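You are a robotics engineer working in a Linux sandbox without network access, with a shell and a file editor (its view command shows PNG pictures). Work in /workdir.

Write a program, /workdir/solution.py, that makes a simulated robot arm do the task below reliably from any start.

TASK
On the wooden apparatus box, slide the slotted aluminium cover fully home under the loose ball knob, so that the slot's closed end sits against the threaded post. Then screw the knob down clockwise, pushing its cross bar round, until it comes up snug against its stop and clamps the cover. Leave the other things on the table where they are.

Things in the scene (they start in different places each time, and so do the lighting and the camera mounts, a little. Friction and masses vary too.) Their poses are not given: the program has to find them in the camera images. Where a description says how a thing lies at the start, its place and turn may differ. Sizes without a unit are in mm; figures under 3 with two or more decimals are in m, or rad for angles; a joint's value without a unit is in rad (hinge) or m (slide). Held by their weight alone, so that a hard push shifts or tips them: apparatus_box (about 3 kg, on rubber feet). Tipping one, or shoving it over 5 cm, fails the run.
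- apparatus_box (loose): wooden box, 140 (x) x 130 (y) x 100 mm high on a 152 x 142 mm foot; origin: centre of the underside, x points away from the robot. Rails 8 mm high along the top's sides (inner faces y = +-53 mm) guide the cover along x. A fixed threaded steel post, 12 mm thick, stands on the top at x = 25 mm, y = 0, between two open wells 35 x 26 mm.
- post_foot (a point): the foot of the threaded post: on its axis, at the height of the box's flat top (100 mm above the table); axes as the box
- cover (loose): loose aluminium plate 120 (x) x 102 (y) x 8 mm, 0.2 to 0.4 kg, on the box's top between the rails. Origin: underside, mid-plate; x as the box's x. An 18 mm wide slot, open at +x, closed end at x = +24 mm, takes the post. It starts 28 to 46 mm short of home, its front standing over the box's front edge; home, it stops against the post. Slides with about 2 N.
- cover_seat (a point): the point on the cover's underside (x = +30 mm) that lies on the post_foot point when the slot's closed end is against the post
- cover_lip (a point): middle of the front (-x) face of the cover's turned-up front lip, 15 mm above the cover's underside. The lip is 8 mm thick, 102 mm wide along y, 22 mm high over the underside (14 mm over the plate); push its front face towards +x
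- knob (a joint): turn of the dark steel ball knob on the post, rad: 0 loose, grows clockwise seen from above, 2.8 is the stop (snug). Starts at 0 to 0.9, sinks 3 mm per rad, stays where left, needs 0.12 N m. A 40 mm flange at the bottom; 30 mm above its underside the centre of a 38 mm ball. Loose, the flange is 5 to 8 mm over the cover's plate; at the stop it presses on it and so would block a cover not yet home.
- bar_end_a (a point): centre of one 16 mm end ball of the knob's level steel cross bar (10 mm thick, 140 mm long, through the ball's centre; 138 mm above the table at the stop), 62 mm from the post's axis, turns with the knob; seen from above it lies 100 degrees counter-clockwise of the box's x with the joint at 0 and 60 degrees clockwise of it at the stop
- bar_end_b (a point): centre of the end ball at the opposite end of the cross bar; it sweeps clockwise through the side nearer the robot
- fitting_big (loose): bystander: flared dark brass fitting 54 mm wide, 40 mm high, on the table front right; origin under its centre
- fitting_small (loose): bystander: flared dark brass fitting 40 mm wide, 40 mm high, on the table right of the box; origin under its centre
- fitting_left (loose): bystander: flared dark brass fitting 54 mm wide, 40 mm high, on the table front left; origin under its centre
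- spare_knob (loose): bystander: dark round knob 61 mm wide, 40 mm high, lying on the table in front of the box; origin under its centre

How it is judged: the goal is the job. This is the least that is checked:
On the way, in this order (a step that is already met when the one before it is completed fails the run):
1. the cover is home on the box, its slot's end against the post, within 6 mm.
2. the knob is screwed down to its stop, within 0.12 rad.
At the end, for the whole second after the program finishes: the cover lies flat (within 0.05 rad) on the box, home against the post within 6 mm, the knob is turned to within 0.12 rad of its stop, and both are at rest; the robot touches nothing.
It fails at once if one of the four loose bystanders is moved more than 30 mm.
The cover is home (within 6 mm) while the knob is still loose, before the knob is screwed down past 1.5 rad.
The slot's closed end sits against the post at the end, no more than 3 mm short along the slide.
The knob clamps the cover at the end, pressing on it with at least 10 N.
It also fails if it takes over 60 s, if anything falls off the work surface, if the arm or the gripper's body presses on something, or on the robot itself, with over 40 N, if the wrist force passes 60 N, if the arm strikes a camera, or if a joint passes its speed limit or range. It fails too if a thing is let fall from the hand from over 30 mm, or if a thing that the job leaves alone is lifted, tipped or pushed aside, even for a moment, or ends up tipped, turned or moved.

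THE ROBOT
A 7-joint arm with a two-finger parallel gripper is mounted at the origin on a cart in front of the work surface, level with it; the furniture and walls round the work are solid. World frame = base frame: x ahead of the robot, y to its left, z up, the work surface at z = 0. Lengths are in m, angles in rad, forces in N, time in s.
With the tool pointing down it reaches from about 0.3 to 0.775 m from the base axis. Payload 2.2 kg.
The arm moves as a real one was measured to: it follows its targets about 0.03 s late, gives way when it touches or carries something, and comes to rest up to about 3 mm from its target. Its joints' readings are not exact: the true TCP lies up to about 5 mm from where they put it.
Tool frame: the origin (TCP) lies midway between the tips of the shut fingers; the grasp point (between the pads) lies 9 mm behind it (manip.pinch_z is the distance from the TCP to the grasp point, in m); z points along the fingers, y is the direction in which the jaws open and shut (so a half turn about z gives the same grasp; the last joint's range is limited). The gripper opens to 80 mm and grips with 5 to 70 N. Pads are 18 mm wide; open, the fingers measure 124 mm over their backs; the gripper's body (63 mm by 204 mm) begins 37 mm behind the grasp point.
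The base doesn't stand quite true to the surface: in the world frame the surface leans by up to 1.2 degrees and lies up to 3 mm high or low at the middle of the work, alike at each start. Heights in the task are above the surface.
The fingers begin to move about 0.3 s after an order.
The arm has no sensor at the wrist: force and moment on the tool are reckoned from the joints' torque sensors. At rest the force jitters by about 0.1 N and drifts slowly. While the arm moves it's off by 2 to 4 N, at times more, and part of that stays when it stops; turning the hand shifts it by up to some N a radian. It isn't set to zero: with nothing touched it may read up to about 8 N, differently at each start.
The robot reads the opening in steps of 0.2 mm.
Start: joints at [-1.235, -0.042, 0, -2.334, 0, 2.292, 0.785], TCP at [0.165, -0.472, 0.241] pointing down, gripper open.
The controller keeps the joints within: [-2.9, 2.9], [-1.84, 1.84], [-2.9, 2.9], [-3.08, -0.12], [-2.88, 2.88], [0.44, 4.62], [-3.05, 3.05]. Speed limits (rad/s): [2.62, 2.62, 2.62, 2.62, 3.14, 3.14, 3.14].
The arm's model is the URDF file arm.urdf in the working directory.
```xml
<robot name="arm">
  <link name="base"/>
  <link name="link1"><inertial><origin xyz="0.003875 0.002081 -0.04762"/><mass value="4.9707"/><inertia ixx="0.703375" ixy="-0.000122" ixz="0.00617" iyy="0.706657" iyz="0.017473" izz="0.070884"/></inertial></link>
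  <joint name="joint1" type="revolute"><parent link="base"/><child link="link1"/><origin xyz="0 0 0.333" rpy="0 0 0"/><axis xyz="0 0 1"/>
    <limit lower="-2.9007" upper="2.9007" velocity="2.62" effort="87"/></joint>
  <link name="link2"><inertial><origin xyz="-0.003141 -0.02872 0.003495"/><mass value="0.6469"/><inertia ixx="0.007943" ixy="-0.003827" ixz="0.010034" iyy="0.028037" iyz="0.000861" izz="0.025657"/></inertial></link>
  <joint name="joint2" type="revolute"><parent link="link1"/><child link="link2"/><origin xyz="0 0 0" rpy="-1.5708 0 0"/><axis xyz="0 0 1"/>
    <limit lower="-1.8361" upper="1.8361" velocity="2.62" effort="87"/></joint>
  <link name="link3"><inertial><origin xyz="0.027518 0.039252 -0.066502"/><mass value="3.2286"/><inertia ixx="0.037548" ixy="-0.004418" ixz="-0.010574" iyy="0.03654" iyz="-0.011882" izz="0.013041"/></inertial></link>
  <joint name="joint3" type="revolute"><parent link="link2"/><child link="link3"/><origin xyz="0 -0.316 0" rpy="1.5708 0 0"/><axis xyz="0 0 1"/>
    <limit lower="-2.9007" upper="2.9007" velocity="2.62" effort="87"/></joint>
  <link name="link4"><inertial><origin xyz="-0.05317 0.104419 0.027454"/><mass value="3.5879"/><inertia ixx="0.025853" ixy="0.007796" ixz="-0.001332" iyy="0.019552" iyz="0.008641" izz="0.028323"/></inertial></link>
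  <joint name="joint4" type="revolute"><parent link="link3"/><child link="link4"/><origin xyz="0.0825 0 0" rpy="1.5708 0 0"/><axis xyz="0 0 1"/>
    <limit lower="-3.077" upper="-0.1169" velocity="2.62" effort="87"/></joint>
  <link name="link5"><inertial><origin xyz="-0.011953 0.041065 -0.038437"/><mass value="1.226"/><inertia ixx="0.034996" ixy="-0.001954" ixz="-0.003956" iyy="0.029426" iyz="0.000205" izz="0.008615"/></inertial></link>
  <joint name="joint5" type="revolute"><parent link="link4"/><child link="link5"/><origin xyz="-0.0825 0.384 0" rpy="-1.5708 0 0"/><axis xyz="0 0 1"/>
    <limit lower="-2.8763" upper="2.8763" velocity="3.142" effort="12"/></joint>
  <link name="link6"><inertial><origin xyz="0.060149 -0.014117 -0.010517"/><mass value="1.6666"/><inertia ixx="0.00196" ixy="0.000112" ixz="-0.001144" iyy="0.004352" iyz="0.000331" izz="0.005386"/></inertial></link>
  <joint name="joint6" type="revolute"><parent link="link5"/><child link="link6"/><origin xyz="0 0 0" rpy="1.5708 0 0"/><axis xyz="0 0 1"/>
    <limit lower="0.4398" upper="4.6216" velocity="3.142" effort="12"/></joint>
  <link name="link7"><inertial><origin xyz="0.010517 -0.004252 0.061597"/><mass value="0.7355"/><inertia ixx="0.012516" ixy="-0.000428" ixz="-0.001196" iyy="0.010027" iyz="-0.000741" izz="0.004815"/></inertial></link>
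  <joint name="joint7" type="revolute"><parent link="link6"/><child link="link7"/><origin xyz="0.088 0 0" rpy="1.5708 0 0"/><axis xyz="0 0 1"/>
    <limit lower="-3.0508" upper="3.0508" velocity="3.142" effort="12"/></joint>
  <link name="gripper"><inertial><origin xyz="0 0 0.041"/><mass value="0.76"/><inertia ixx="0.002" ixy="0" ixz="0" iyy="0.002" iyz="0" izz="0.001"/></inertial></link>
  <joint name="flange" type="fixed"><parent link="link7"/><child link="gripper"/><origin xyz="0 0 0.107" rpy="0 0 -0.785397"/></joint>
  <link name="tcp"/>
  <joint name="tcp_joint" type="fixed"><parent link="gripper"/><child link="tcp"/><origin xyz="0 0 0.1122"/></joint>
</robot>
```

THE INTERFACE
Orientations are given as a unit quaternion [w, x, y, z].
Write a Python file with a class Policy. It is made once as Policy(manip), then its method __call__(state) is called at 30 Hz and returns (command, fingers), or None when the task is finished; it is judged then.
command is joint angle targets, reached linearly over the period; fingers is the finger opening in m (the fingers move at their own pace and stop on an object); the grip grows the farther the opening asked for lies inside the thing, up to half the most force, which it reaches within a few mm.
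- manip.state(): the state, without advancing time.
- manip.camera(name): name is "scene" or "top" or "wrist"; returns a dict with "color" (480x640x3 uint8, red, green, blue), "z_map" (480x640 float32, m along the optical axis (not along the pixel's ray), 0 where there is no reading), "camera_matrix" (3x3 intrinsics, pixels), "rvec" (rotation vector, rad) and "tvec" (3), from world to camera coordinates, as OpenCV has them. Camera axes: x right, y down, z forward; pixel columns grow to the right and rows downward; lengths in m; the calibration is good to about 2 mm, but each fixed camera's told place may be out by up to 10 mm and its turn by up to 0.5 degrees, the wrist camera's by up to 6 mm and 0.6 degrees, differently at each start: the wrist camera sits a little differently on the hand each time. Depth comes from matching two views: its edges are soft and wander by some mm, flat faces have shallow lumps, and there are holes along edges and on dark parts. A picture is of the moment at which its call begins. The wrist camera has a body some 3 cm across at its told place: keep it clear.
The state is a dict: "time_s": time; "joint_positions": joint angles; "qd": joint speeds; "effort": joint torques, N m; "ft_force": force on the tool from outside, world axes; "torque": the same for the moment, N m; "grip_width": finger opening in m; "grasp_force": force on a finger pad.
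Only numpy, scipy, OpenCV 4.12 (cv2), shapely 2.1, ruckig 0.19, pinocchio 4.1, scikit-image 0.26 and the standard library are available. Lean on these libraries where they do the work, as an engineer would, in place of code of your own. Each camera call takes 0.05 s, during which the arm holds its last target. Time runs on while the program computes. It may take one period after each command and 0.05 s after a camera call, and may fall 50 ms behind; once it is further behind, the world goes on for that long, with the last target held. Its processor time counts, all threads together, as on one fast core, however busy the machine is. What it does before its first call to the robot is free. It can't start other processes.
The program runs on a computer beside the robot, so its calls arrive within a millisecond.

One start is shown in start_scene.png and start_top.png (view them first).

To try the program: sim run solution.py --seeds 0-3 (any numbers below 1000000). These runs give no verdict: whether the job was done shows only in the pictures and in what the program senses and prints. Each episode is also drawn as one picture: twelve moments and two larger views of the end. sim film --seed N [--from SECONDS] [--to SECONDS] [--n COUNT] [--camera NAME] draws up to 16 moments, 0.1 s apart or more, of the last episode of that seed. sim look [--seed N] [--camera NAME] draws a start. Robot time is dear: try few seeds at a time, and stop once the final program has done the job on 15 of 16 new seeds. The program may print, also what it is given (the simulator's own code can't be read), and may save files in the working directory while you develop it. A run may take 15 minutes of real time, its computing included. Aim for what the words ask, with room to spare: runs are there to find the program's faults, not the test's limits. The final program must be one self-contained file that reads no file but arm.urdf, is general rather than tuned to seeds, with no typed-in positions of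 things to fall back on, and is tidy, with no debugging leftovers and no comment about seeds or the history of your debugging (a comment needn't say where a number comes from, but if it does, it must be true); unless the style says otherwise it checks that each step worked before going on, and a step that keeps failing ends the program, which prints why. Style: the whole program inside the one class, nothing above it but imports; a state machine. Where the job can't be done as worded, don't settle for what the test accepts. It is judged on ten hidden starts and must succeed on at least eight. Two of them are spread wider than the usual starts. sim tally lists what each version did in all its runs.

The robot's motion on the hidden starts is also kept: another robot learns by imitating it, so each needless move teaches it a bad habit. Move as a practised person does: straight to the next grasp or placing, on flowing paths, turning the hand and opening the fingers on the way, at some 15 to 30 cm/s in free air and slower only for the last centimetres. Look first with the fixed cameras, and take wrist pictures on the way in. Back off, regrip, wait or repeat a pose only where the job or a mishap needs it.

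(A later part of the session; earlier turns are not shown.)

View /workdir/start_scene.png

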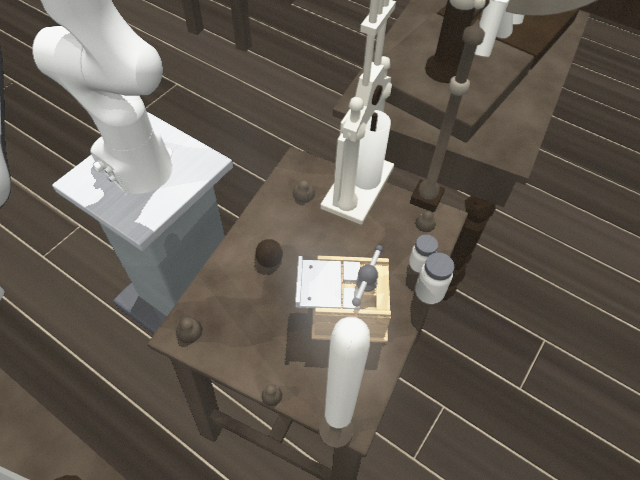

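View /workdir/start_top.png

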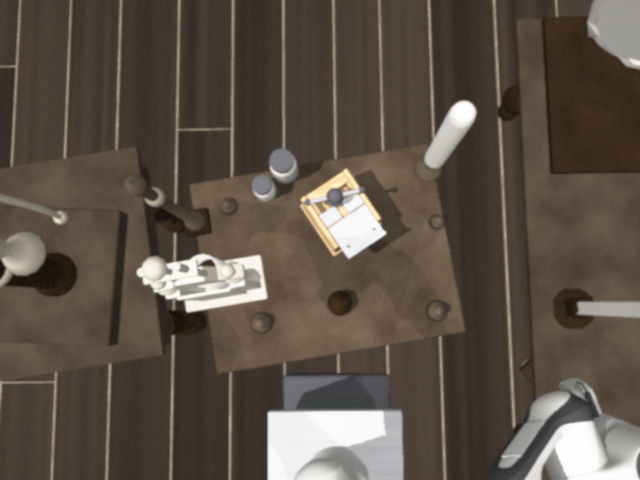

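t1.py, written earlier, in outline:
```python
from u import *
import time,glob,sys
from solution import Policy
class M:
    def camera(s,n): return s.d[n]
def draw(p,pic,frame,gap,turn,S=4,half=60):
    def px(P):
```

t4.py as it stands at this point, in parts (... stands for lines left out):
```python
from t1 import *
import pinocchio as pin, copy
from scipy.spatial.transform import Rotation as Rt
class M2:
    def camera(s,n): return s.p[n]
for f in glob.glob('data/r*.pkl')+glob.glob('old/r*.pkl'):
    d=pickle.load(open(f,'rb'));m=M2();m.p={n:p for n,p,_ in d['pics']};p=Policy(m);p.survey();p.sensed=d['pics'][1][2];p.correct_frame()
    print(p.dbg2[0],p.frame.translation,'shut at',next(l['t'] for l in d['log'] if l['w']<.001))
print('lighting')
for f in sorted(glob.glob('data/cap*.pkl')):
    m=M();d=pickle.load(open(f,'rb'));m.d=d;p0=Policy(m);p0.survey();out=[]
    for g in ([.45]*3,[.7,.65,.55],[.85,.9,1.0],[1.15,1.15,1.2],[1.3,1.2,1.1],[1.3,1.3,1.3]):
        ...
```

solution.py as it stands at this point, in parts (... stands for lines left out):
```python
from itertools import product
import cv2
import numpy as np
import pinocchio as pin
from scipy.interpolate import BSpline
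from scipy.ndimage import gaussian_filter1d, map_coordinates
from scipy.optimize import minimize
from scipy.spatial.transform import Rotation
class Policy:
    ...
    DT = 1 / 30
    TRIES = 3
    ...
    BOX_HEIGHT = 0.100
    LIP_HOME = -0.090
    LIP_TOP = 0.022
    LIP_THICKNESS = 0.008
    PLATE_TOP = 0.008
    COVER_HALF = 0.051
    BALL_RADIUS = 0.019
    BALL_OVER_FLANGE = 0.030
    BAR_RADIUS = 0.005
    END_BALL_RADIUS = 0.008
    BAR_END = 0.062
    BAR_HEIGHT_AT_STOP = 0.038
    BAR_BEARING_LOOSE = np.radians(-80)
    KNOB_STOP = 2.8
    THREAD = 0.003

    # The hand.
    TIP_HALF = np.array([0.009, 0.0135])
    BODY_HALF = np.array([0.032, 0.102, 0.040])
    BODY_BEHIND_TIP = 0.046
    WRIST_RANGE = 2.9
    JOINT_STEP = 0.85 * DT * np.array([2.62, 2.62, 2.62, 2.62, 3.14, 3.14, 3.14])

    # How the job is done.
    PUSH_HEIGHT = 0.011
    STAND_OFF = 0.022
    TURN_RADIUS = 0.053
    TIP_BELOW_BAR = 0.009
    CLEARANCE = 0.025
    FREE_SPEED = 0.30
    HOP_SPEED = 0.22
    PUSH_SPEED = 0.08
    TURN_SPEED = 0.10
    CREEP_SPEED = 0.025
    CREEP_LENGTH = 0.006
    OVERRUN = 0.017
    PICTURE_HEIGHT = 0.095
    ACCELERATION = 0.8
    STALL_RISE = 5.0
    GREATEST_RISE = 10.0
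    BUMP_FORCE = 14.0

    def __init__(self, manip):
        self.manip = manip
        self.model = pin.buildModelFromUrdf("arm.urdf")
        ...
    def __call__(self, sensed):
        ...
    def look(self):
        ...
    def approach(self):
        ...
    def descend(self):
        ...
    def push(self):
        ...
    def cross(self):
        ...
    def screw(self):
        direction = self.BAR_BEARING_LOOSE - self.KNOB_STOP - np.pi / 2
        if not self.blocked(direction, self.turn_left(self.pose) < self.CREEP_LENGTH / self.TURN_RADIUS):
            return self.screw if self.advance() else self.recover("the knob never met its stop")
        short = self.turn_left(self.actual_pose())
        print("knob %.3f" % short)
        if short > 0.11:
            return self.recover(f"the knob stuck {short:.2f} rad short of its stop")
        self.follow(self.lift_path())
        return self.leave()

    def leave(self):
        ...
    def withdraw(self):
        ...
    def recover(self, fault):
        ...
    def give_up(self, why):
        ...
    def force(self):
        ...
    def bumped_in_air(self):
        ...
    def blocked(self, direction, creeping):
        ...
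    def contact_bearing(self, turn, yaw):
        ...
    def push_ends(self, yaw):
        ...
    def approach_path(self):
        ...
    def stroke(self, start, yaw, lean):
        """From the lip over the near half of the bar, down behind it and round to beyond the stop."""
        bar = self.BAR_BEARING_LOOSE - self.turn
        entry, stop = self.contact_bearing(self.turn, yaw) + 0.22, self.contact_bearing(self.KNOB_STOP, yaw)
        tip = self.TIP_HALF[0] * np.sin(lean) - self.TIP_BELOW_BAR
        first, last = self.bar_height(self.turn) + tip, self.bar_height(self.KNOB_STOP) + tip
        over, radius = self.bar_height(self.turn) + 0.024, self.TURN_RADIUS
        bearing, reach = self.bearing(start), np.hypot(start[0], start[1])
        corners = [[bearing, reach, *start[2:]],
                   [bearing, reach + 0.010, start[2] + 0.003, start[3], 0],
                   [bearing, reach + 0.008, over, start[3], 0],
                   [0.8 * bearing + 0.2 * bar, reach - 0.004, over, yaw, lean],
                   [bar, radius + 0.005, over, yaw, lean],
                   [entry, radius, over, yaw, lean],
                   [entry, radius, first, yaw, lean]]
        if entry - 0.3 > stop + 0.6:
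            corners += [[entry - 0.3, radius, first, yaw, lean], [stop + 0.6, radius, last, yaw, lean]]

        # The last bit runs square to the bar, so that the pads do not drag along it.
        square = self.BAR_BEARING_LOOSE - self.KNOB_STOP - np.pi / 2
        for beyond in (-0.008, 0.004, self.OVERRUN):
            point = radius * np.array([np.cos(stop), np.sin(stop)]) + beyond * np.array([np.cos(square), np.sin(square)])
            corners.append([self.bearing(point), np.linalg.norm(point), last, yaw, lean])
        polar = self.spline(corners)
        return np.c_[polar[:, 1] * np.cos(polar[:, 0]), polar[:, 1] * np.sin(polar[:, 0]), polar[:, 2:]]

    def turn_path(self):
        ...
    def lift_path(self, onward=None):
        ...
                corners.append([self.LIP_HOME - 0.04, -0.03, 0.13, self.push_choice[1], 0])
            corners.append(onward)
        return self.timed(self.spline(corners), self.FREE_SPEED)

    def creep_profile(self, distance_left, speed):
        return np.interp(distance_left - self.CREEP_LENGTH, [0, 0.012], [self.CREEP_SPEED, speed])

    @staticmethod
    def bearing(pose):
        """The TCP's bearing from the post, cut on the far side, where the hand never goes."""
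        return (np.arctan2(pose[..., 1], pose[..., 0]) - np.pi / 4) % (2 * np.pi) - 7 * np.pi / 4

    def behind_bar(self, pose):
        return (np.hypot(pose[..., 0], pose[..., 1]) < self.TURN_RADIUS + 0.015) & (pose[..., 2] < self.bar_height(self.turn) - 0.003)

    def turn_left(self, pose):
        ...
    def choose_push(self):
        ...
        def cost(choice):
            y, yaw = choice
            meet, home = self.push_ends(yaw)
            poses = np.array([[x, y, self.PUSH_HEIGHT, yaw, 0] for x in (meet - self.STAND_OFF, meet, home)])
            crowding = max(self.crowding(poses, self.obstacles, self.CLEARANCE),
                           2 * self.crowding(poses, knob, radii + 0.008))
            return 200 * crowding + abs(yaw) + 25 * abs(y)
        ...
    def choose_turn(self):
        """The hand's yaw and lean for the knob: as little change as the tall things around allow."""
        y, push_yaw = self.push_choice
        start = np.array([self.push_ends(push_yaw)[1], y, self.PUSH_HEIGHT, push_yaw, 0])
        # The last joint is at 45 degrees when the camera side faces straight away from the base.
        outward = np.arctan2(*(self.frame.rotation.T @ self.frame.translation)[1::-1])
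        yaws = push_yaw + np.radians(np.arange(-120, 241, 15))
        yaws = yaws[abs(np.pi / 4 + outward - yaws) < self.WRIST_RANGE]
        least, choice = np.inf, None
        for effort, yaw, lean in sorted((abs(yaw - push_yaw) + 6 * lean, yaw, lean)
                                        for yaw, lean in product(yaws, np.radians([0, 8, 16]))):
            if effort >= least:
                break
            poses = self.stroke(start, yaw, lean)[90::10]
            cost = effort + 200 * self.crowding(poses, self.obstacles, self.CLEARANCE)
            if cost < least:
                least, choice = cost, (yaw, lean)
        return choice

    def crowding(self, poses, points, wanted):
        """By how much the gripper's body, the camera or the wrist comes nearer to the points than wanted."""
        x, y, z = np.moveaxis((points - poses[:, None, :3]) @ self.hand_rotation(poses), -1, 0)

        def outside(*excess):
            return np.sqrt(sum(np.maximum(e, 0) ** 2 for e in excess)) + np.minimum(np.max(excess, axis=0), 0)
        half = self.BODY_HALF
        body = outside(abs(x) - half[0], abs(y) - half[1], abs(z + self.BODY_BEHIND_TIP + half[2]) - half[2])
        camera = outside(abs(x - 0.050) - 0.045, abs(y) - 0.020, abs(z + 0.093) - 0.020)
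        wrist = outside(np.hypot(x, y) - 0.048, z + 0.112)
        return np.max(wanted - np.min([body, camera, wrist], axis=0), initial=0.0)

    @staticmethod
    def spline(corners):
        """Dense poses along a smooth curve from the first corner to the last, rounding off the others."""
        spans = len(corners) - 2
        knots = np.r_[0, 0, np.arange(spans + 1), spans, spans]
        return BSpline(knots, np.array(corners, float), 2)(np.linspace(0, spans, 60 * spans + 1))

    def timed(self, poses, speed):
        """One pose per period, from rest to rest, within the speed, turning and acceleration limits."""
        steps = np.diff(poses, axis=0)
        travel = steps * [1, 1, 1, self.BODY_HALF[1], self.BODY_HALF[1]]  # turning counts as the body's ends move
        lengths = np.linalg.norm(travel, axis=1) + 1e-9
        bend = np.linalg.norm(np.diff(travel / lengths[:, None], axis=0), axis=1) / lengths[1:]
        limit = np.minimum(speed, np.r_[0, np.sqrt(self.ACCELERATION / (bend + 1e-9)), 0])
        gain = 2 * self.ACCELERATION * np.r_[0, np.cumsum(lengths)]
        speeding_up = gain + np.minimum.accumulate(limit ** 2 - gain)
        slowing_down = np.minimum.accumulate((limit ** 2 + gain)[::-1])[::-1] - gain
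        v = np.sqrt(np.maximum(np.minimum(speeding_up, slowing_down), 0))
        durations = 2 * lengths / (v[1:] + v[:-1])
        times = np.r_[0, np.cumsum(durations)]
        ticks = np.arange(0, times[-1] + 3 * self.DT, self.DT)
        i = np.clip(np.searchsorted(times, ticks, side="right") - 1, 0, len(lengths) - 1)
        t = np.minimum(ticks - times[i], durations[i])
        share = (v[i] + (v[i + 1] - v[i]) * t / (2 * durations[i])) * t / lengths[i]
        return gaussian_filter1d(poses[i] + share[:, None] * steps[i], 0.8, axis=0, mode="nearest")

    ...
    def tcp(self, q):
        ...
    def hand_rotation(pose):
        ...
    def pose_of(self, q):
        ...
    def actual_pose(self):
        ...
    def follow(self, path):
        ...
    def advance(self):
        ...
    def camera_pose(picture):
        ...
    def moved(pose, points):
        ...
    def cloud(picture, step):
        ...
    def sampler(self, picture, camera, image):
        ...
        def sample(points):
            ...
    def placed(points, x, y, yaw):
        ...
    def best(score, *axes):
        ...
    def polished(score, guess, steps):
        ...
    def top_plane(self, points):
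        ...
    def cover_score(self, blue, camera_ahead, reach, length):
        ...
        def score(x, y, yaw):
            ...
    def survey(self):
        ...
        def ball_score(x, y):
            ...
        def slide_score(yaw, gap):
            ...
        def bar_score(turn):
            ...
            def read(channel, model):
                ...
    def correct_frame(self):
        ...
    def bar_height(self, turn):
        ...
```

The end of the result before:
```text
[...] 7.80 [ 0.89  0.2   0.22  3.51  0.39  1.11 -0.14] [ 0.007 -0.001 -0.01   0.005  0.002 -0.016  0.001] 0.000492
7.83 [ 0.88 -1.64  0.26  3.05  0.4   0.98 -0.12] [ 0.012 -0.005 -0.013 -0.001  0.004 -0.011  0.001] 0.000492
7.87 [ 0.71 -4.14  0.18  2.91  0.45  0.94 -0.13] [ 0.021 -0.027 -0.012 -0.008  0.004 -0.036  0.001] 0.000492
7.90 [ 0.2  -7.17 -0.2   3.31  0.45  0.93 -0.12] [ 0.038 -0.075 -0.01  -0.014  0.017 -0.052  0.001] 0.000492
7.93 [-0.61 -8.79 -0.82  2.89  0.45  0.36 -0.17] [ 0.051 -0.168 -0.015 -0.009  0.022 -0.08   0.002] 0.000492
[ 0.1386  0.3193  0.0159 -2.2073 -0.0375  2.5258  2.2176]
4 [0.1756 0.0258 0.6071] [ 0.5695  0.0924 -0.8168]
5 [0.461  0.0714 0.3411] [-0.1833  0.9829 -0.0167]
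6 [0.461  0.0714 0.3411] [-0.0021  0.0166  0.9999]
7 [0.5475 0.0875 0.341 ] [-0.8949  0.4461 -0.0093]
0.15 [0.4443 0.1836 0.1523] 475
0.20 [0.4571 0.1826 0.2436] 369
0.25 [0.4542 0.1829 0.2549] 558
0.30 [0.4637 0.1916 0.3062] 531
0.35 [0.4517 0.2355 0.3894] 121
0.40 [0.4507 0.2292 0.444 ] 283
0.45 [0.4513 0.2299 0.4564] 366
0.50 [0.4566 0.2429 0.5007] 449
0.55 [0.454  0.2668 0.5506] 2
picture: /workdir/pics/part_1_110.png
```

```bash
cd /workdir; python3 - <<'E'
s=open('solution.py').read()
def rep(a,b):
    global s
    assert s.count(a)==1,a
    s=s.replace(a,b)
def between(a,b,new):
    global s
    i=s.index(a);j=s.index(b,i);s=s[:i]+new+s[j:]
between("    def crowding(","    @staticmethod\n    def spline",'''    def crowding(self, poses, points, wanted):
        """By how much the hand and the forearm each come nearer to the points than wanted, summed."""
        rotations = self.hand_rotation(poses)
        x, y, z = np.moveaxis((points - poses[:, None, :3]) @ rotations, -1, 0)

        def outside(*excess):
            return np.sqrt(sum(np.maximum(e, 0) ** 2 for e in excess)) + np.minimum(np.max(excess, axis=0), 0)
        half = self.BODY_HALF
        body = outside(abs(x) - half[0], abs(y) - half[1], abs(z + self.BODY_BEHIND_TIP + half[2]) - half[2])
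        camera = outside(abs(x - 0.050) - 0.045, abs(y) - 0.020, abs(z + 0.093) - 0.020)
        wrist = outside(np.hypot(x, y) - 0.048, z + 0.112)

        # Joint 6 lies 88 mm behind the hand's axis; the forearm holds it from the left and rises towards the elbow.
        head = poses[:, :3] - 0.219 * rotations[:, :, 2]
        outward = (head - self.frame.inverse().translation) * [1, 1, 0]
        outward /= np.linalg.norm(outward, axis=1, keepdims=True)
        offset = points - head[:, None]
        back = -np.einsum("pnk,pk->pn", offset, outward) - 0.088
        left = np.einsum("pnk,pk->pn", offset, np.cross([0, 0, 1], outward))
        rise = np.clip((back + offset[..., 2]) / 2, 0, 0.15)
        forearm = outside(abs(back - rise), abs(offset[..., 2] - rise), abs(left - 0.041) - 0.041) - 0.050
        return sum(np.max(wanted - gap, initial=0.0) for gap in (np.min([body, camera, wrist], axis=0), forearm))

''')
rep("6 * lean, yaw","6 * abs(lean), yaw")
rep("np.radians([0, 8, 16])","np.radians([0, -8, 8, -16, 16])")
rep("self.TIP_HALF[0] * np.sin(lean)","self.TIP_HALF[0] * abs(np.sin(lean))")
rep('''            crowding = max(self.crowding(poses, self.obstacles, self.CLEARANCE),
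                           2 * self.crowding(poses, knob, radii + 0.008))''','''            crowding = self.crowding(poses, self.obstacles, self.CLEARANCE) + 2 * self.crowding(poses, knob, radii + 0.008)''')
rep("STALL_RISE = 5.0","STALL_RISE = 6.0")
rep("short > 0.11","short > 0.07")
open('solution.py','w').write(s)
E
cat > t6.py <<'E'
from t1 import *
class M2:
    def camera(s,n): return s.p[n]
for f in sorted(glob.glob('data/r*.pkl')+glob.glob('old/r*.pkl')):
    d=pickle.load(open(f,'rb'));m=M2();m.p={n:p for n,p,_ in d['pics']};p=Policy(m);t=time.process_time();p(d['pics'][0][2]);t=time.process_time()-t
    A=np.array([l['act'] for l in d['log'] if l['name'] in('push','cross','screw')])
    y,w=p.push_choice;S=p.stroke(np.array([p.push_ends(w)[1],y,.011,w,0]),*p.turn_choice)
    print(f,'cpu %.2f'%t,'as run: shortfall %.0f'%(1e3*p.crowding(A,p.obstacles,.025)),np.degrees(d['tc']).round(),'| new',np.round(p.push_choice,3),np.degrees(p.turn_choice).round(),'%.0f %.0f'%(1e3*p.crowding(p.path,p.obstacles,.025),1e3*p.crowding(S,p.obstacles,.025)))
E
OMP_NUM_THREADS=1 python3 t6.py;OMP_NUM_THREADS=1 python3 t4.py | sed -n '/planner/,$p'
```

```text
data/r5591_0025.pkl cpu 0.08 as run: shortfall 0 [-30.   0.] | new [ 0.    -0.524] [-30.   0.] 2 0
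data/r5750_0397.pkl cpu 0.15 as run: shortfall 26 [-50.   0.] | new [ 0.    -0.873] [-50.  16.] 0 0
data/r6323_0334.pkl cpu 0.07 as run: shortfall 0 [0. 0.] | new [0. 0.] [0. 0.] 0 0
data/r6440_1085.pkl cpu 0.09 as run: shortfall 0 [90.  0.] | new [0. 0.] [90.  0.] 0 0
old/r5050_0375.pkl cpu 0.06 as run: shortfall 0 [-20.   0.] | new [ 0.    -0.349] [-20.   0.] 0 0
old/r5591_0025.pkl cpu 0.06 as run: shortfall 0 [-30.   0.] | new [ 0.    -0.524] [-30.   0.] 2 0
old/r5750_0397.pkl cpu 0.16 as run: shortfall 22 [-50.   0.] | new [ 0.    -0.873] [-50.  16.] 0 0
old/r6299_0323.pkl cpu 0.06 as run: shortfall 0 [0. 0.] | new [0. 0.] [0. 0.] 0 0
old/r6440_1085.pkl cpu 0.08 as run: shortfall 0 [90.  0.] | new [0. 0.] [90.  0.] 0 0
old/r6496_1548.pkl cpu 0.12 as run: shortfall 17 [-30.   0.] | new [0. 0.] [-15.   0.] 0 14
old/r6762_0951.pkl cpu 0.11 as run: shortfall 0 [105.   0.] | new [0. 0.] [105.   0.] 0 2
old/r6863_0656.pkl cpu 0.06 as run: shortfall 3 [-60.   0.] | new [0. 0.] [60.  0.] 0 0
old/r6873_0648.pkl cpu 0.06 as run: shortfall 2 [-60.   0.] | new [0. 0.] [60.  0.] 0 0
planner
(0.66, -0.15, 20, 0) cpu 0.14 [0. 0.] [120.  16.] clear 25 17 T 5.0 err 0.0 0.69 q3 0.15 acc [3. 3. 2. 4. 2. 3. 9.]
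(0.66, -0.15, 0, 0) cpu 0.13 [0. 0.] [135.  16.] clear 25 21 T 5.1 err 0.0 0.69 q3 0.17 acc [2. 3. 1. 4. 2. 4. 9.]
(0.52, 0.02, -45, 0) cpu 0.03 [-0.03 -0.7 ] [-40.   8.] clear 11 25 T 4.3 err 0.0 0.39 q3 0.39 acc [2. 3. 2. 3. 4. 3. 4.]
(0.52, 0.02, -45, 0.8) cpu 0.03 [-0.02 -0.87] [-50.   8.] clear 14 25 T 3.7 err 0.0 0.4 q3 0.40 acc [2. 3. 2. 2. 4. 3. 4.]
(0.55, 0.03, -30, 0) cpu 0.07 [-0.03 -0.7 ] [-70.   8.] clear 18 25 T 4.4 err 0.0 0.34 q3 0.35 acc [1. 3. 2. 3. 3. 3. 3.]
(0.5, -0.01, -50, 0.1) cpu 0.02 [-0.02 -0.7 ] [-40.   0.] clear 25 25 T 4.3 err 0.0 0.38 q3 0.39 acc [1. 3. 2. 3. 1. 3. 2.]
(0.66, -0.16, -10, 0) cpu 0.14 [0. 0.] [135.  16.] clear 25 14 T 5.1 err 0.0 0.7 q3 0.18 acc [ 2.  3.  1.  5.  2.  4. 10.]
(0.67, -0.165, 10, 0) cpu 0.14 [0. 0.] [120.  16.] clear 25 3 T 5.0 err 0.0 0.66 q3 0.16 acc [2. 3. 1. 4. 2. 4. 9.]
(0.68, -0.13, 25, 0) cpu 0.14 [0. 0.] [105.  16.] clear 25 13 T 4.9 err 0.0 0.63 q3 0.15 acc [2. 3. 1. 4. 2. 3. 8.]
(0.64, -0.2, 0, 0) cpu 0.14 [0. 0.] [180.  16.] clear 25 17 T 5.5 err 0.1 1.0 q3 0.30 acc [ 5.  3.  4.  4.  3.  3. 12.]
(0.62, -0.2, 30, 0.0) cpu 0.10 [0. 0.] [135.  16.] clear 25 25 T 5.1 err 0.0 0.85 q3 0.25 acc [ 4.  2.  3.  3.  2.  3. 10.]
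(0.71, -0.12, 20, 0.1) cpu 0.12 [0. 0.] [90. 16.] clear 14 -0 T 4.7 err 0.0 0.63 q3 0.16 acc [2. 3. 1. 4. 3. 3. 8.]
(0.72, 0, 40, 0) cpu 0.01 [0. 0.] [0. 0.] clear 25 25 T 4.3 err 0.0 0.55 q3 0.16 acc [2. 3. 1. 5. 1. 2. 1.]
(0.5, 0.03, -55, 0.9) cpu 0.03 [-0.02 -0.87] [-50.   8.] clear -7 23 T 3.6 err 0.0 0.43 q3 0.42 acc [2. 3. 2. 3. 5. 4. 5.]
(0.55, 0.08, -40, 0.3) cpu 0.22 [-0.02  0.  ] [-60.  16.] clear -32 -34 T 4.3 err 0.0 0.4 q3 0.33 acc [1. 3. 1. 3. 4. 3. 5.]
(0.58, 0.1, -10, 0.3) cpu 0.25 [-0.03 -0.7 ] [-55.  16.] clear -13 -8 T 4.1 err 0.0 0.41 q3 0.32 acc [1. 3. 1. 4. 5. 3. 2.]
(0.46, -0.1, 0, 1.2) cpu 0.01 [0. 0.] [0. 0.] clear 25 25 T 3.4 err 0.0 0.34 q3 0.15 acc [2. 4. 1. 4. 1. 4. 1.]
(0.6, -0.1, 0, 2.7) cpu 0.01 [0. 0.] [0. 0.] clear 25 25 T 2.8 err 0.0 0.27 q3 0.18 acc [1. 3. 1. 4. 0. 3. 2.]
(0.6, -0.1, 0, 1.8) cpu 0.01 [0. 0.] [0. 0.] clear 25 25 T 3.1 err 0.0 0.27 q3 0.18 acc [1. 3. 1. 4. 0. 3. 2.]
```

```bash
cd /workdir; python3 - <<'E'
import re
s=open('solution.py').read()
def rep(a,b):
    global s
    assert s.count(a)==1,a
    s=s.replace(a,b)
rep("return 200 * crowding + abs(yaw)","return (crowding / self.SQUEEZE) ** 2 + abs(yaw)")
rep("effort + 200 * self.crowding(poses, self.obstacles, self.CLEARANCE)","effort + (self.crowding(poses, self.obstacles, self.CLEARANCE) / self.SQUEEZE) ** 2")
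rep("    CLEARANCE = 0.025\n","    CLEARANCE = 0.025\n    SQUEEZE = 0.006\n")
rep("0.85 * DT","0.75 * DT")
rep("self.BODY_HALF[1], self.BODY_HALF[1]]  # turning counts as the body's ends move","self.HAND_RADIUS, self.HAND_RADIUS]")
rep("    WRIST_RANGE","    HAND_RADIUS = 0.115\n    WRIST_RANGE")
s=re.sub(r" *self\.dbg.*\n","",s)
s=re.sub(r' *print\("(cover|knob) %.*\n',"",s)
open('solution.py','w').write(s)
E
OMP_NUM_THREADS=1 python3 t6.py | cut -c1-14,60-; cat solution.py
```

```text
data/r5591_002] | new [ 0.    -0.524] [-30.   0.] 2 0
data/r5750_039.] | new [ 0.    -0.873] [-50.  16.] 0 0
data/r6323_033new [0. 0.] [0. 0.] 0 0
data/r6440_108| new [0. 0.] [90.  0.] 0 0
old/r5050_0375 | new [ 0.    -0.349] [-20.   0.] 0 0
old/r5591_0025 | new [ 0.    -0.524] [-30.   0.] 2 0
old/r5750_0397] | new [ 0.    -0.873] [-50.  16.] 0 0
old/r6299_0323ew [0. 0.] [0. 0.] 0 0
old/r6440_1085 new [0. 0.] [90.  0.] 0 0
old/r6496_1548] | new [0. 0.] [165.   8.] 0 2
old/r6762_0951 | new [0. 0.] [105.   0.] 0 2
old/r6863_0656 | new [0. 0.] [60.  0.] 0 0
old/r6873_0648 | new [0. 0.] [60.  0.] 0 0
from itertools import product

import cv2
import numpy as np
import pinocchio as pin
from scipy.interpolate import BSpline
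from scipy.ndimage import gaussian_filter1d, map_coordinates
from scipy.optimize import minimize
from scipy.spatial.transform import Rotation


class Policy:
    """Slides the cover home and screws the knob down, both with the shut fingertips.

    States: LOOK > APPROACH > DESCEND > PUSH > CROSS > TURN > LEAVE > DONE.
    A failed check leads through WITHDRAW back to LOOK, and in the end to DONE with the reason.

    Paths are laid out in the post frame: origin at the post's foot, axes as the box.
    A hand pose there is [x, y, z, yaw, lean]: the TCP, the bearing of the hand's camera side,
    and how far the hand leans over towards that side.
    """

    DT = 1 / 30
    TRIES = 3

    # The apparatus, in the post frame.
    BOX_HEIGHT = 0.100
    LIP_HOME = -0.090
    LIP_TOP = 0.022
    LIP_THICKNESS = 0.008
    PLATE_TOP = 0.008
    COVER_HALF = 0.051
    BALL_RADIUS = 0.019
    BALL_OVER_FLANGE = 0.030
    BAR_RADIUS = 0.005
    END_BALL_RADIUS = 0.008
    BAR_END = 0.062
    BAR_HEIGHT_AT_STOP = 0.038
    BAR_BEARING_LOOSE = np.radians(-80)
    KNOB_STOP = 2.8
    THREAD = 0.003

    # The hand.
    TIP_HALF = np.array([0.009, 0.0135])
    BODY_HALF = np.array([0.032, 0.102, 0.040])
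    BODY_BEHIND_TIP = 0.046
    HAND_RADIUS = 0.115
    WRIST_RANGE = 2.9
    JOINT_STEP = 0.75 * DT * np.array([2.62, 2.62, 2.62, 2.62, 3.14, 3.14, 3.14])

    # How the job is done.
    PUSH_HEIGHT = 0.011
    STAND_OFF = 0.022
    TURN_RADIUS = 0.053
    TIP_BELOW_BAR = 0.009
    CLEARANCE = 0.025
    SQUEEZE = 0.006
    FREE_SPEED = 0.30
    HOP_SPEED = 0.22
    PUSH_SPEED = 0.08
    TURN_SPEED = 0.10
    CREEP_SPEED = 0.025
    CREEP_LENGTH = 0.006
    OVERRUN = 0.017
    PICTURE_HEIGHT = 0.095
    ACCELERATION = 0.8
    STALL_RISE = 6.0
    GREATEST_RISE = 10.0
    BUMP_FORCE = 14.0

    def __init__(self, manip):
        self.manip = manip
        self.model = pin.buildModelFromUrdf("arm.urdf")
        self.data = self.model.createData()
        self.tcp_id = self.model.getFrameId("tcp")
        self.state = self.look
        self.tries = 0
        self.q = None

    def __call__(self, sensed):
        if self.q is None:
            self.q = np.array(sensed["joint_positions"], float)
            self.lookout = self.q.copy()
        self.sensed = sensed
        self.state = self.state()
        return None if self.state is None else (self.q.copy(), 0.0)

    # ------------------------------------------------------------------ states
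    # Each sets this period's joint targets and returns the next state.

    def look(self):
        self.tries += 1
        self.unloaded = np.array(self.sensed["ft_force"])
        fault = self.survey()
        if fault:
            return self.look if self.tries < self.TRIES else self.give_up(fault)
        self.old_frame, self.blend = self.frame, 1.0
        self.push_choice = self.choose_push()
        self.turn_choice = self.choose_turn()
        self.follow(self.approach_path())
        return self.approach()

    def approach(self):
        if self.bumped_in_air():
            return self.recover("the hand bumped into something on the way")
        if self.pose[2] < self.PICTURE_HEIGHT:
            fault = self.correct_frame()
            return self.recover(fault) if fault else self.descend()
        self.advance()
        return self.approach

    def descend(self):
        if self.bumped_in_air():
            return self.recover("the hand bumped into something in front of the cover")
        self.advance()
        return self.descend if self.pose[2] > self.PUSH_HEIGHT + 0.001 else self.push

    def push(self):
        home = self.push_ends(self.push_choice[1])[1]
        if not self.blocked(0, self.pose[0] > home - self.CREEP_LENGTH):
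            return self.push if self.advance() else self.recover("the cover never met the post")
        short = home - self.actual_pose()[0]
        if short > 0.004:
            return self.recover(f"the cover stuck {1000 * short:.0f} mm short of home")
        self.follow(self.turn_path())
        return self.cross()

    def cross(self):
        if self.pose[2] > self.LIP_TOP and self.bumped_in_air():
            return self.recover("the hand bumped into something over the bar")
        self.advance()
        return self.screw if self.behind_bar(self.pose) else self.cross

    def screw(self):
        direction = self.BAR_BEARING_LOOSE - self.KNOB_STOP - np.pi / 2
        if not self.blocked(direction, self.turn_left(self.pose) < self.CREEP_LENGTH / self.TURN_RADIUS):
            return self.screw if self.advance() else self.recover("the knob never met its stop")
        short = self.turn_left(self.actual_pose())
        if short > 0.07:
            return self.recover(f"the knob stuck {short:.2f} rad short of its stop")
        self.follow(self.lift_path())
        return self.leave()

    def leave(self):
        return self.leave if self.advance() else None

    def withdraw(self):
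        if self.advance():
            return self.withdraw
        return self.look if self.tries < self.TRIES else self.give_up(self.fault)

    def recover(self, fault):
        """Lifts the hand clear and takes it out of the top camera's way, for a fresh look."""
        print(f"Try {self.tries}: {fault}")
        self.fault, self.old_frame, self.pose = fault, self.frame, self.actual_pose()
        self.follow(self.lift_path(self.pose_of(self.lookout)))
        return self.withdraw()

    def give_up(self, why):
        print("Stopped:", why)
        return None

    # ------------------------------------------------------------------ force

    def force(self):
        """The force on the tool in the post frame, less what was last read in free air."""
        return self.frame.rotation.T @ (self.sensed["ft_force"] - self.unloaded)

    def bumped_in_air(self):
        """True on a sudden force; the slow wander of the reading is followed."""
        bumped = np.linalg.norm(self.force()) > self.BUMP_FORCE
        self.unloaded += 0.1 * (self.sensed["ft_force"] - self.unloaded)
        return bumped

    def blocked(self, direction, creeping):
        """True once a push has met something solid, or is as hard as the box can safely bear."""
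        if np.linalg.norm(self.force()) > self.BUMP_FORCE:
            return True
        if not creeping:
            return False
        ahead = np.array([np.cos(direction), np.sin(direction)])
        self.felt.append([-self.force()[:2] @ ahead, self.actual_pose()[:2] @ ahead])
        if len(self.felt) < 4:
            return False
        resistance, travel = np.transpose(self.felt)
        rise = resistance[-1] - np.convolve(resistance, np.ones(3) / 3, "valid").min()
        stalled = travel[-1] - travel[-3] < 0.3 * self.CREEP_SPEED * 2 * self.DT
        return rise > (self.STALL_RISE if stalled else self.GREATEST_RISE)

    # ------------------------------------------------------------------ paths

    def contact_bearing(self, turn, yaw):
        """The TCP's bearing from the post when the fingertips touch the bar or its end ball from behind."""
        bar, side = self.BAR_BEARING_LOOSE - turn, np.linspace(-1, 1, 15)
        square = np.array([(u, v) for u in side for v in (-1, 1)])
        outline = np.vstack([square, square[:, ::-1]]) * self.TIP_HALF
        along, behind = (outline @ [[np.cos(yaw - bar), np.sin(yaw - bar)], [-np.sin(yaw - bar), np.cos(yaw - bar)]]).T
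        lag = 0.35
        for _ in range(3):
            off_end = along + self.TURN_RADIUS * np.cos(lag) - self.BAR_END
            thickness = np.sqrt(np.maximum(self.END_BALL_RADIUS ** 2 - off_end ** 2, self.BAR_RADIUS ** 2))
            lag = np.arcsin(np.max(thickness - behind) / self.TURN_RADIUS)
        return bar + lag

    def push_ends(self, yaw):
        """The TCP's x where it meets the lip and where the cover is home."""
        home = self.LIP_HOME - self.TIP_HALF @ np.abs([np.cos(yaw), np.sin(yaw)])
        return home - self.gap, home

    def approach_path(self):
        """From here over and down in front of the lip, then along the rails to beyond home."""
        y, yaw = self.push_choice
        meet, home = self.push_ends(yaw)
        z, front = self.PUSH_HEIGHT, meet - self.STAND_OFF
        here, above = self.pose_of(self.q), np.array([front, y, 0.105, yaw, 0])
        bend = above + (here - above) * min(0.5, 0.13 / np.linalg.norm((here - above)[:3]))
        bend[2] = 0.125
        poses = self.spline([here, bend, above, [front, y, z, yaw, 0], [meet - 0.004, y, z, yaw, 0],
                             [home + self.OVERRUN, y, z, yaw, 0]])
        speed = np.interp(poses[:, 2], [z, z + 0.03, 0.09, 0.12], [self.PUSH_SPEED, 0.14, 0.2, self.FREE_SPEED])
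        level = poses[:, 2] < z + 0.001
        speed[level] = self.creep_profile(home - poses[level, 0], self.PUSH_SPEED)
        return self.timed(poses, speed)

    def stroke(self, start, yaw, lean):
        """From the lip over the near half of the bar, down behind it and round to beyond the stop."""
        bar = self.BAR_BEARING_LOOSE - self.turn
        entry, stop = self.contact_bearing(self.turn, yaw) + 0.22, self.contact_bearing(self.KNOB_STOP, yaw)
        tip = self.TIP_HALF[0] * abs(np.sin(lean)) - self.TIP_BELOW_BAR
        first, last = self.bar_height(self.turn) + tip, self.bar_height(self.KNOB_STOP) + tip
        over, radius = self.bar_height(self.turn) + 0.024, self.TURN_RADIUS
        bearing, reach = self.bearing(start), np.hypot(start[0], start[1])
        corners = [[bearing, reach, *start[2:]],
                   [bearing, reach + 0.010, start[2] + 0.003, start[3], 0],
                   [bearing, reach + 0.008, over, start[3], 0],
                   [0.8 * bearing + 0.2 * bar, reach - 0.004, over, yaw, lean],
                   [bar, radius + 0.005, over, yaw, lean],
                   [entry, radius, over, yaw, lean],
                   [entry, radius, first, yaw, lean]]
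        if entry - 0.3 > stop + 0.6:
            corners += [[entry - 0.3, radius, first, yaw, lean], [stop + 0.6, radius, last, yaw, lean]]

        # The last bit runs square to the bar, so that the pads do not drag along it.
        square = self.BAR_BEARING_LOOSE - self.KNOB_STOP - np.pi / 2
        for beyond in (-0.008, 0.004, self.OVERRUN):
            point = radius * np.array([np.cos(stop), np.sin(stop)]) + beyond * np.array([np.cos(square), np.sin(square)])
            corners.append([self.bearing(point), np.linalg.norm(point), last, yaw, lean])
        polar = self.spline(corners)
        return np.c_[polar[:, 1] * np.cos(polar[:, 0]), polar[:, 1] * np.sin(polar[:, 0]), polar[:, 2:]]

    def turn_path(self):
        poses = self.stroke(self.pose, *self.turn_choice)
        slowing = self.creep_profile(self.turn_left(poses) * self.TURN_RADIUS, self.TURN_SPEED)
        return self.timed(poses, np.where(self.behind_bar(poses), slowing, self.HOP_SPEED))

    def lift_path(self, onward=None):
        """Eases back the way the hand came and rises clear, then goes on to a pose if one is given."""
        came_from = self.path[max(min(self.tick, len(self.path)) - 8, 0)]
        back = (came_from - self.path[min(self.tick, len(self.path) - 1)])[:2]
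        eased = self.pose + np.r_[0.012 * back / max(np.linalg.norm(back), 1e-3), 0.002, 0, 0]
        corners = [self.pose, eased, np.r_[eased[:2], max(eased[2] + 0.01, 0.10), eased[3:]]]
        if onward is not None:
            if np.hypot(*self.pose[:2]) < -self.LIP_HOME:
                corners.append([self.LIP_HOME - 0.04, -0.03, 0.13, self.push_choice[1], 0])
            corners.append(onward)
        return self.timed(self.spline(corners), self.FREE_SPEED)

    def creep_profile(self, distance_left, speed):
        return np.interp(distance_left - self.CREEP_LENGTH, [0, 0.012], [self.CREEP_SPEED, speed])

    @staticmethod
    def bearing(pose):
        """The TCP's bearing from the post, cut on the far side, where the hand never goes."""
        return (np.arctan2(pose[..., 1], pose[..., 0]) - np.pi / 4) % (2 * np.pi) - 7 * np.pi / 4

    def behind_bar(self, pose):
        return (np.hypot(pose[..., 0], pose[..., 1]) < self.TURN_RADIUS + 0.015) & (pose[..., 2] < self.bar_height(self.turn) - 0.003)

    def turn_left(self, pose):
        """How far the knob is from its stop when the fingertips are against the bar at this pose."""
        return self.bearing(pose) - self.contact_bearing(self.KNOB_STOP, self.turn_choice[0])

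    def choose_push(self):
        """The place along the lip and the hand's yaw: as central and square as the things around allow."""
        bar = self.BAR_BEARING_LOOSE - self.turn
        knob = np.outer(np.linspace(-1, 1, 7), [np.cos(bar), np.sin(bar), 0]) * self.BAR_END
        knob[:, 2] = self.bar_height(self.turn)
        radii = np.where(np.arange(7) == 3, self.BALL_RADIUS, self.END_BALL_RADIUS)

        def cost(choice):
            y, yaw = choice
            meet, home = self.push_ends(yaw)
            poses = np.array([[x, y, self.PUSH_HEIGHT, yaw, 0] for x in (meet - self.STAND_OFF, meet, home)])
            crowding = self.crowding(poses, self.obstacles, self.CLEARANCE) + 2 * self.crowding(poses, knob, radii + 0.008)
            return (crowding / self.SQUEEZE) ** 2 + abs(yaw) + 25 * abs(y)
        return min(product([0, -0.015, -0.03], np.radians(np.arange(-50, 31, 10))), key=cost)

    def choose_turn(self):
        """The hand's yaw and lean for the knob: as little change as the tall things around allow."""
        y, push_yaw = self.push_choice
        start = np.array([self.push_ends(push_yaw)[1], y, self.PUSH_HEIGHT, push_yaw, 0])
        # The last joint is at 45 degrees when the camera side faces straight away from the base.
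        outward = np.arctan2(*(self.frame.rotation.T @ self.frame.translation)[1::-1])
        yaws = push_yaw + np.radians(np.arange(-120, 241, 15))
        yaws = yaws[abs(np.pi / 4 + outward - yaws) < self.WRIST_RANGE]
        least, choice = np.inf, None
        for effort, yaw, lean in sorted((abs(yaw - push_yaw) + 6 * abs(lean), yaw, lean)
                                        for yaw, lean in product(yaws, np.radians([0, -8, 8, -16, 16]))):
            if effort >= least:
                break
            poses = self.stroke(start, yaw, lean)[90::10]
< truncated lines 325-338 >
...lf[2])
        camera = outside(abs(x - 0.050) - 0.045, abs(y) - 0.020, abs(z + 0.093) - 0.020)
        wrist = outside(np.hypot(x, y) - 0.048, z + 0.112)

        # Joint 6 lies 88 mm behind the hand's axis; the forearm holds it from the left and rises towards the elbow.
        head = poses[:, :3] - 0.219 * rotations[:, :, 2]
        outward = (head - self.frame.inverse().translation) * [1, 1, 0]
        outward /= np.linalg.norm(outward, axis=1, keepdims=True)
        offset = points - head[:, None]
        back = -np.einsum("pnk,pk->pn", offset, outward) - 0.088
        left = np.einsum("pnk,pk->pn", offset, np.cross([0, 0, 1], outward))
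        rise = np.clip((back + offset[..., 2]) / 2, 0, 0.15)
        forearm = outside(abs(back - rise), abs(offset[..., 2] - rise), abs(left - 0.041) - 0.041) - 0.050
        return sum(np.max(wanted - gap, initial=0.0) for gap in (np.min([body, camera, wrist], axis=0), forearm))

    @staticmethod
    def spline(corners):
        """Dense poses along a smooth curve from the first corner to the last, rounding off the others."""
        spans = len(corners) - 2
        knots = np.r_[0, 0, np.arange(spans + 1), spans, spans]
        return BSpline(knots, np.array(corners, float), 2)(np.linspace(0, spans, 60 * spans + 1))

    def timed(self, poses, speed):
        """One pose per period, from rest to rest, within the speed, turning and acceleration limits."""
        steps = np.diff(poses, axis=0)
        travel = steps * [1, 1, 1, self.HAND_RADIUS, self.HAND_RADIUS]
        lengths = np.linalg.norm(travel, axis=1) + 1e-9
        bend = np.linalg.norm(np.diff(travel / lengths[:, None], axis=0), axis=1) / lengths[1:]
        limit = np.minimum(speed, np.r_[0, np.sqrt(self.ACCELERATION / (bend + 1e-9)), 0])
        gain = 2 * self.ACCELERATION * np.r_[0, np.cumsum(lengths)]
        speeding_up = gain + np.minimum.accumulate(limit ** 2 - gain)
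        slowing_down = np.minimum.accumulate((limit ** 2 + gain)[::-1])[::-1] - gain
        v = np.sqrt(np.maximum(np.minimum(speeding_up, slowing_down), 0))
        durations = 2 * lengths / (v[1:] + v[:-1])
        times = np.r_[0, np.cumsum(durations)]
        ticks = np.arange(0, times[-1] + 3 * self.DT, self.DT)
        i = np.clip(np.searchsorted(times, ticks, side="right") - 1, 0, len(lengths) - 1)
        t = np.minimum(ticks - times[i], durations[i])
        share = (v[i] + (v[i + 1] - v[i]) * t / (2 * durations[i])) * t / lengths[i]
        return gaussian_filter1d(poses[i] + share[:, None] * steps[i], 0.8, axis=0, mode="nearest")

    # ------------------------------------------------------------------ arm

    def tcp(self, q):
        pin.framesForwardKinematics(self.model, self.data, np.asarray(q, float))
        return self.data.oMf[self.tcp_id].copy()

    @staticmethod
    def hand_rotation(pose):
        yaw, lean = pose[..., 3], pose[..., 4]
        return Rotation.from_euler("ZYX", np.stack([yaw, lean, 0 * yaw + np.pi], -1)).as_matrix()

    def pose_of(self, q):
        hand = self.frame.inverse() * self.tcp(q)
        yaw, lean, _ = Rotation.from_matrix(hand.rotation).as_euler("ZYX")
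        return np.array([*hand.translation, yaw, lean])

    def actual_pose(self):
        return self.pose_of(self.sensed["joint_positions"])

    def follow(self, path):
        self.path, self.tick, self.pose, self.felt = path, 0, path[0], []

    def advance(self):
        """Aims the joints at the path's next pose; False once the path has run out."""
        self.tick += 1
        self.pose = self.path[min(self.tick, len(self.path) - 1)]
        self.blend = min(1.0, self.blend + self.DT / 0.4)
        frame = pin.SE3.Interpolate(self.old_frame, self.frame, (1 - np.cos(np.pi * self.blend)) / 2)
        goal = frame * pin.SE3(self.hand_rotation(self.pose), self.pose[:3].copy())
        q = self.q.copy()
        q[2] *= 0.9  # draws the elbow back upright
        for _ in range(3):
            error = pin.log6(self.tcp(q).inverse() * goal).vector
            jacobian = pin.computeFrameJacobian(self.model, self.data, q, self.tcp_id)
            q += jacobian.T @ np.linalg.solve(jacobian @ jacobian.T + 1e-4 * np.eye(6), error)
        step = np.clip(q, self.model.lowerPositionLimit + 0.05, self.model.upperPositionLimit - 0.05) - self.q
        self.q += step / max(1.0, np.max(abs(step) / self.JOINT_STEP))
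        return self.tick < len(self.path)

    # ------------------------------------------------------------------ vision

    @staticmethod
    def camera_pose(picture):
        rotation = cv2.Rodrigues(np.asarray(picture["rvec"], float))[0]
        return pin.SE3(rotation, np.ravel(picture["tvec"]).astype(float)).inverse()

    @staticmethod
    def moved(pose, points):
        return points @ pose.rotation.T + pose.translation

    @staticmethod
    def cloud(picture, step):
        """Points in the camera's frame and their colours, from every step-th pixel with a reading."""
        k = picture["camera_matrix"]
        depth = picture["z_map"][::step, ::step]
        rows, cols = np.nonzero(depth)
        z = depth[rows, cols]
        points = np.c_[(cols * step - k[0, 2]) / k[0, 0] * z, (rows * step - k[1, 2]) / k[1, 1] * z, z]
        return points, picture["color"][rows * step, cols * step].astype(float)

    def sampler(self, picture, camera, image):
        """A function that reads `image` where points appear; `camera` is the pose in the points' frame."""
        k, to_camera = picture["camera_matrix"], camera.inverse()

        def sample(points):
            pixel = self.moved(to_camera, points) @ k.T
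            where = [pixel[..., 1] / pixel[..., 2], pixel[..., 0] / pixel[..., 2]]
            return map_coordinates(image, where, order=1, mode="nearest")
        return sample

    @staticmethod
    def placed(points, x, y, yaw):
        """Model points turned by yaw and shifted by x, y; arrays of poses broadcast."""
        x, y, yaw = (np.asarray(v)[..., None] for v in (x, y, yaw))
        c, s = np.cos(yaw), np.sin(yaw)
        px, py, pz = points.T
        return np.stack(np.broadcast_arrays(x + c * px - s * py, y + s * px + c * py, pz), -1)

    @staticmethod
    def best(score, *axes):
        """The grid point with the highest score, and that score."""
        grid = np.meshgrid(*axes, indexing="ij")
        values = score(*grid)
        return np.array([g.flat[values.argmax()] for g in grid]), values.max()

    @staticmethod
    def polished(score, guess, steps):
        simplex = np.vstack([np.zeros(len(guess)), np.eye(len(guess))])
        found = minimize(lambda u: -score(*(guess + u * steps)), simplex[0], method="Nelder-Mead",
                         options={"initial_simplex": simplex, "xatol": 0.1, "fatol": np.inf, "maxfev": 70})
        return guess + found.x * steps, -found.fun

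    def top_plane(self, points):
        """A frame lying 100 mm over the table, where the box's top is."""
        x, y, z = points.T
        near = points[(x > 0.25) & (np.hypot(x, y) < 0.8) & (abs(y) < 0.35) & (abs(z) < 0.04)][::3]
        design = np.c_[near[:, :2], np.ones(len(near))]
        plane = np.array([0, 0, np.median(near[:, 2])])
        for band in (0.015, 0.008, 0.005):
            flat = abs(design @ plane - near[:, 2]) < band
            plane = np.linalg.lstsq(design[flat], near[flat, 2], rcond=None)[0]
        tilt = Rotation.from_rotvec([plane[1], -plane[0], 0]).as_matrix()
        return pin.SE3(tilt, np.array([0, 0, plane[2] + self.BOX_HEIGHT]))

    def cover_score(self, blue, camera_ahead, reach, length):
        """How well a pose of the lip's front edge fits: the cover is bluer than the wood and the table."""
        across = np.linspace(-0.045, 0.045, 14)
        along = np.linspace(0.012, length, 7)
        front = np.c_[0 * across, across, 0 * across + (0 if camera_ahead else self.LIP_TOP)]
        side = np.c_[along, 0 * along + self.COVER_HALF, 0 * along + self.PLATE_TOP]
        edge = np.vstack([front, side, side * [1, -1, 1]])
        outward = reach * np.repeat([[-1, 0, 0], [0, 1, 0], [0, -1, 0]], [14, 7, 7], axis=0)

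        def score(x, y, yaw):
            step = blue(self.placed(edge - outward, x, y, yaw)) - blue(self.placed(edge + outward, x, y, yaw))
            return step.mean(-1)
        return score

    def survey(self):
        """Finds the post frame, the cover's gap, the knob's turn and the tall things, from above."""
        picture = self.manip.camera("top")
        points, colours = self.cloud(picture, 2)
        camera = self.camera_pose(picture)
        points = self.moved(camera, points)
        plane = self.top_plane(points)
        points, camera = self.moved(plane.inverse(), points), plane.inverse() * camera
        rgb = picture["color"].astype(np.float32)
        red, blue = (self.sampler(picture, camera, rgb[..., c]) for c in (0, 2))

        # The box and its cover are the largest pale patch at the height of the box's top.
        reachable = (points[:, 0] > 0.25) & (np.hypot(points[:, 0], points[:, 1]) < 0.95)
        table_red = np.median(colours[reachable & (abs(points[:, 2] + self.BOX_HEIGHT) < 0.01), 0])
        pale = points[reachable & (abs(points[:, 2] - 0.005) < 0.02) & (colours[:, 0] > 1.3 * table_red), :2]
        if len(pale) < 200:
            return "no box in the top picture"
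        box = pale[::8][(np.linalg.norm(pale[::8, None] - pale, axis=2) < 0.07).sum(1).argmax()]
        for _ in range(3):
            box = pale[np.linalg.norm(pale - box, axis=1) < 0.11].mean(0)

        # The ball is a dark disc on a light ground; its flange shows beneath it on the camera's side.
        bearings = np.linspace(0, 2 * np.pi, 16, endpoint=False)
        ring, up = np.c_[np.cos(bearings), np.sin(bearings), 0 * bearings], np.array([0, 0, 1.0])
        flange_side = ring[:, :2] @ (camera.translation[:2] - box) > 0
        heights = np.outer(self.bar_height(0.5) - self.BALL_OVER_FLANGE * flange_side, up)

        def ball_score(x, y):
            outside, rim, core = (red(self.placed(ring * r + heights, x, y, 0)).mean(-1)
                                  for r in (self.BALL_RADIUS + 0.003, self.BALL_RADIUS - 0.003, 0.008))
            return outside - 0.7 * rim - 0.3 * core
        span = np.arange(-0.069, 0.07, 0.003)
        post, _ = self.best(ball_score, box[0] + span, box[1] + span)
        post, ball_contrast = self.polished(ball_score, post, np.array([0.0015, 0.0015]))

        # The cover lies on a line through the post.
        outline = self.cover_score(blue, camera.translation[0] < post[0] - 0.12, 0.0025, 0.075)

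        def slide_score(yaw, gap):
            lip = self.LIP_HOME - gap
            return outline(post[0] + lip * np.cos(yaw), post[1] + lip * np.sin(yaw), yaw)
        slide, _ = self.best(slide_score, np.arange(-1.5, 1.5, 0.03), np.arange(-0.003, 0.06, 0.003))
        (yaw, gap), cover_contrast = self.polished(slide_score, slide, np.array([0.015, 0.0015]))

        # The bar is a grey rod over yellow wood, with a dark ball at each end.
        def bar_score(turn):
            bearing = yaw + self.BAR_BEARING_LOOSE - turn
            lift = np.asarray(self.bar_height(turn))[..., None, None] * up

            def read(channel, model):
                both_ends = np.vstack([model, -model])
                return channel(self.placed(both_ends, post[0], post[1], bearing) + lift).mean(-1)
            rod = np.outer(np.linspace(0.026, 0.048, 6), [1, 0, 0])
            beside = np.vstack([rod + [0, 0.009, 0], rod - [0, 0.009, 0]])
            end = ring[::2] * 0.004 + [self.BAR_END, 0, 0]
            greyness = read(blue, rod) - read(red, rod) - read(blue, beside) + read(red, beside)
            end_greyness = read(blue, end) - read(red, end)
            return greyness + end_greyness + 0.5 * (read(red, rod) - read(red, end))
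        (turn,), bar_contrast = self.best(bar_score, np.arange(-0.17, self.KNOB_STOP + 0.17, 0.01))
        if min(ball_contrast, cover_contrast, bar_contrast) < 15:
            return "the knob or the cover is not clear in the top picture"

        on_plane = pin.SE3(Rotation.from_euler("z", yaw).as_matrix(), np.array([*post, 0]))
        self.frame, self.gap, self.turn = plane * on_plane, gap, turn
        points = self.moved(on_plane.inverse(), points[reachable])
        distance = np.hypot(points[:, 0], points[:, 1])
        tall = points[(points[:, 2] > 0.04) & (points[:, 2] < 0.4) & (distance < 0.32)
                      & ((distance > 0.085) | (points[:, 2] > 0.08))]
        self.obstacles = tall[np.unique(np.round(tall / 0.012), axis=0, return_index=True)[1]]
        return None

    def correct_frame(self):
        """Moves the post frame to where the wrist camera sees the lip, measured from the fingertips."""
        picture = self.manip.camera("wrist")
        hand = self.tcp(self.sensed["joint_positions"])
        points = self.moved(hand.inverse() * self.camera_pose(picture), self.cloud(picture, 2)[0])

        # The fingertips' side face shows how the camera sits on the hand.
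        face = points[(abs(points - [self.TIP_HALF[0], 0, -0.004]) < [0.010, 0.025, 0.014]).all(1)]
        if len(face) < 100:
            return "the wrist camera does not see the shut fingers"
        face = face[abs(face[:, 0] - np.median(face[:, 0])) < 0.0015]
        tip = np.percentile(face[:, 2], 99)
        face = face[face[:, 2] > tip - 0.010]
        seen = np.array([np.median(face[:, 0]), np.median(face[:, 1]), tip])
        points = self.moved(self.frame.inverse() * hand, points - seen + [self.TIP_HALF[0], 0, 0])

        # The lip is a ridge along the front of the plate.
        expected = np.array([self.LIP_HOME - self.gap, 0, self.PLATE_TOP])
        plate = points[(abs(points - expected - [0.05, 0, 0]) < [0.02, 0.03, 0.03]).all(1), 2]
        if len(plate) < 100:
            return "the wrist camera does not see the cover"
        expected[2] = np.median(plate) + self.LIP_TOP - self.PLATE_TOP
        ridge = points[(abs(points - expected) < [0.04, 0.085, 0.002]).all(1)]
        if len(ridge) > 100:
            ridge = ridge[abs(ridge[:, 0] - np.median(ridge[:, 0])) < 0.009]
        if len(ridge) < 100:
            return "the wrist camera does not see the cover's lip"
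        right, left = np.percentile(ridge[:, 1], [2, 98])
        if abs((left - right) / 0.96 - 2 * self.COVER_HALF) > 0.012:
            return "the ridge in the wrist picture is not the cover's lip"
        slope, x = np.polyfit(ridge[:, 1] - (left + right) / 2, ridge[:, 0], 1)
        rotation = Rotation.from_euler("z", -np.arctan(slope)).as_matrix()
        middle = np.array([expected[0] + self.LIP_THICKNESS / 2, 0, self.LIP_TOP])
        found = np.array([x, (left + right) / 2, expected[2]])
        self.old_frame, self.blend = self.frame, 0.0
        self.frame = self.frame * pin.SE3(rotation, found - rotation @ middle)
        return None

    def bar_height(self, turn):
        return self.BAR_HEIGHT_AT_STOP + self.THREAD * (self.KNOB_STOP - turn)
```

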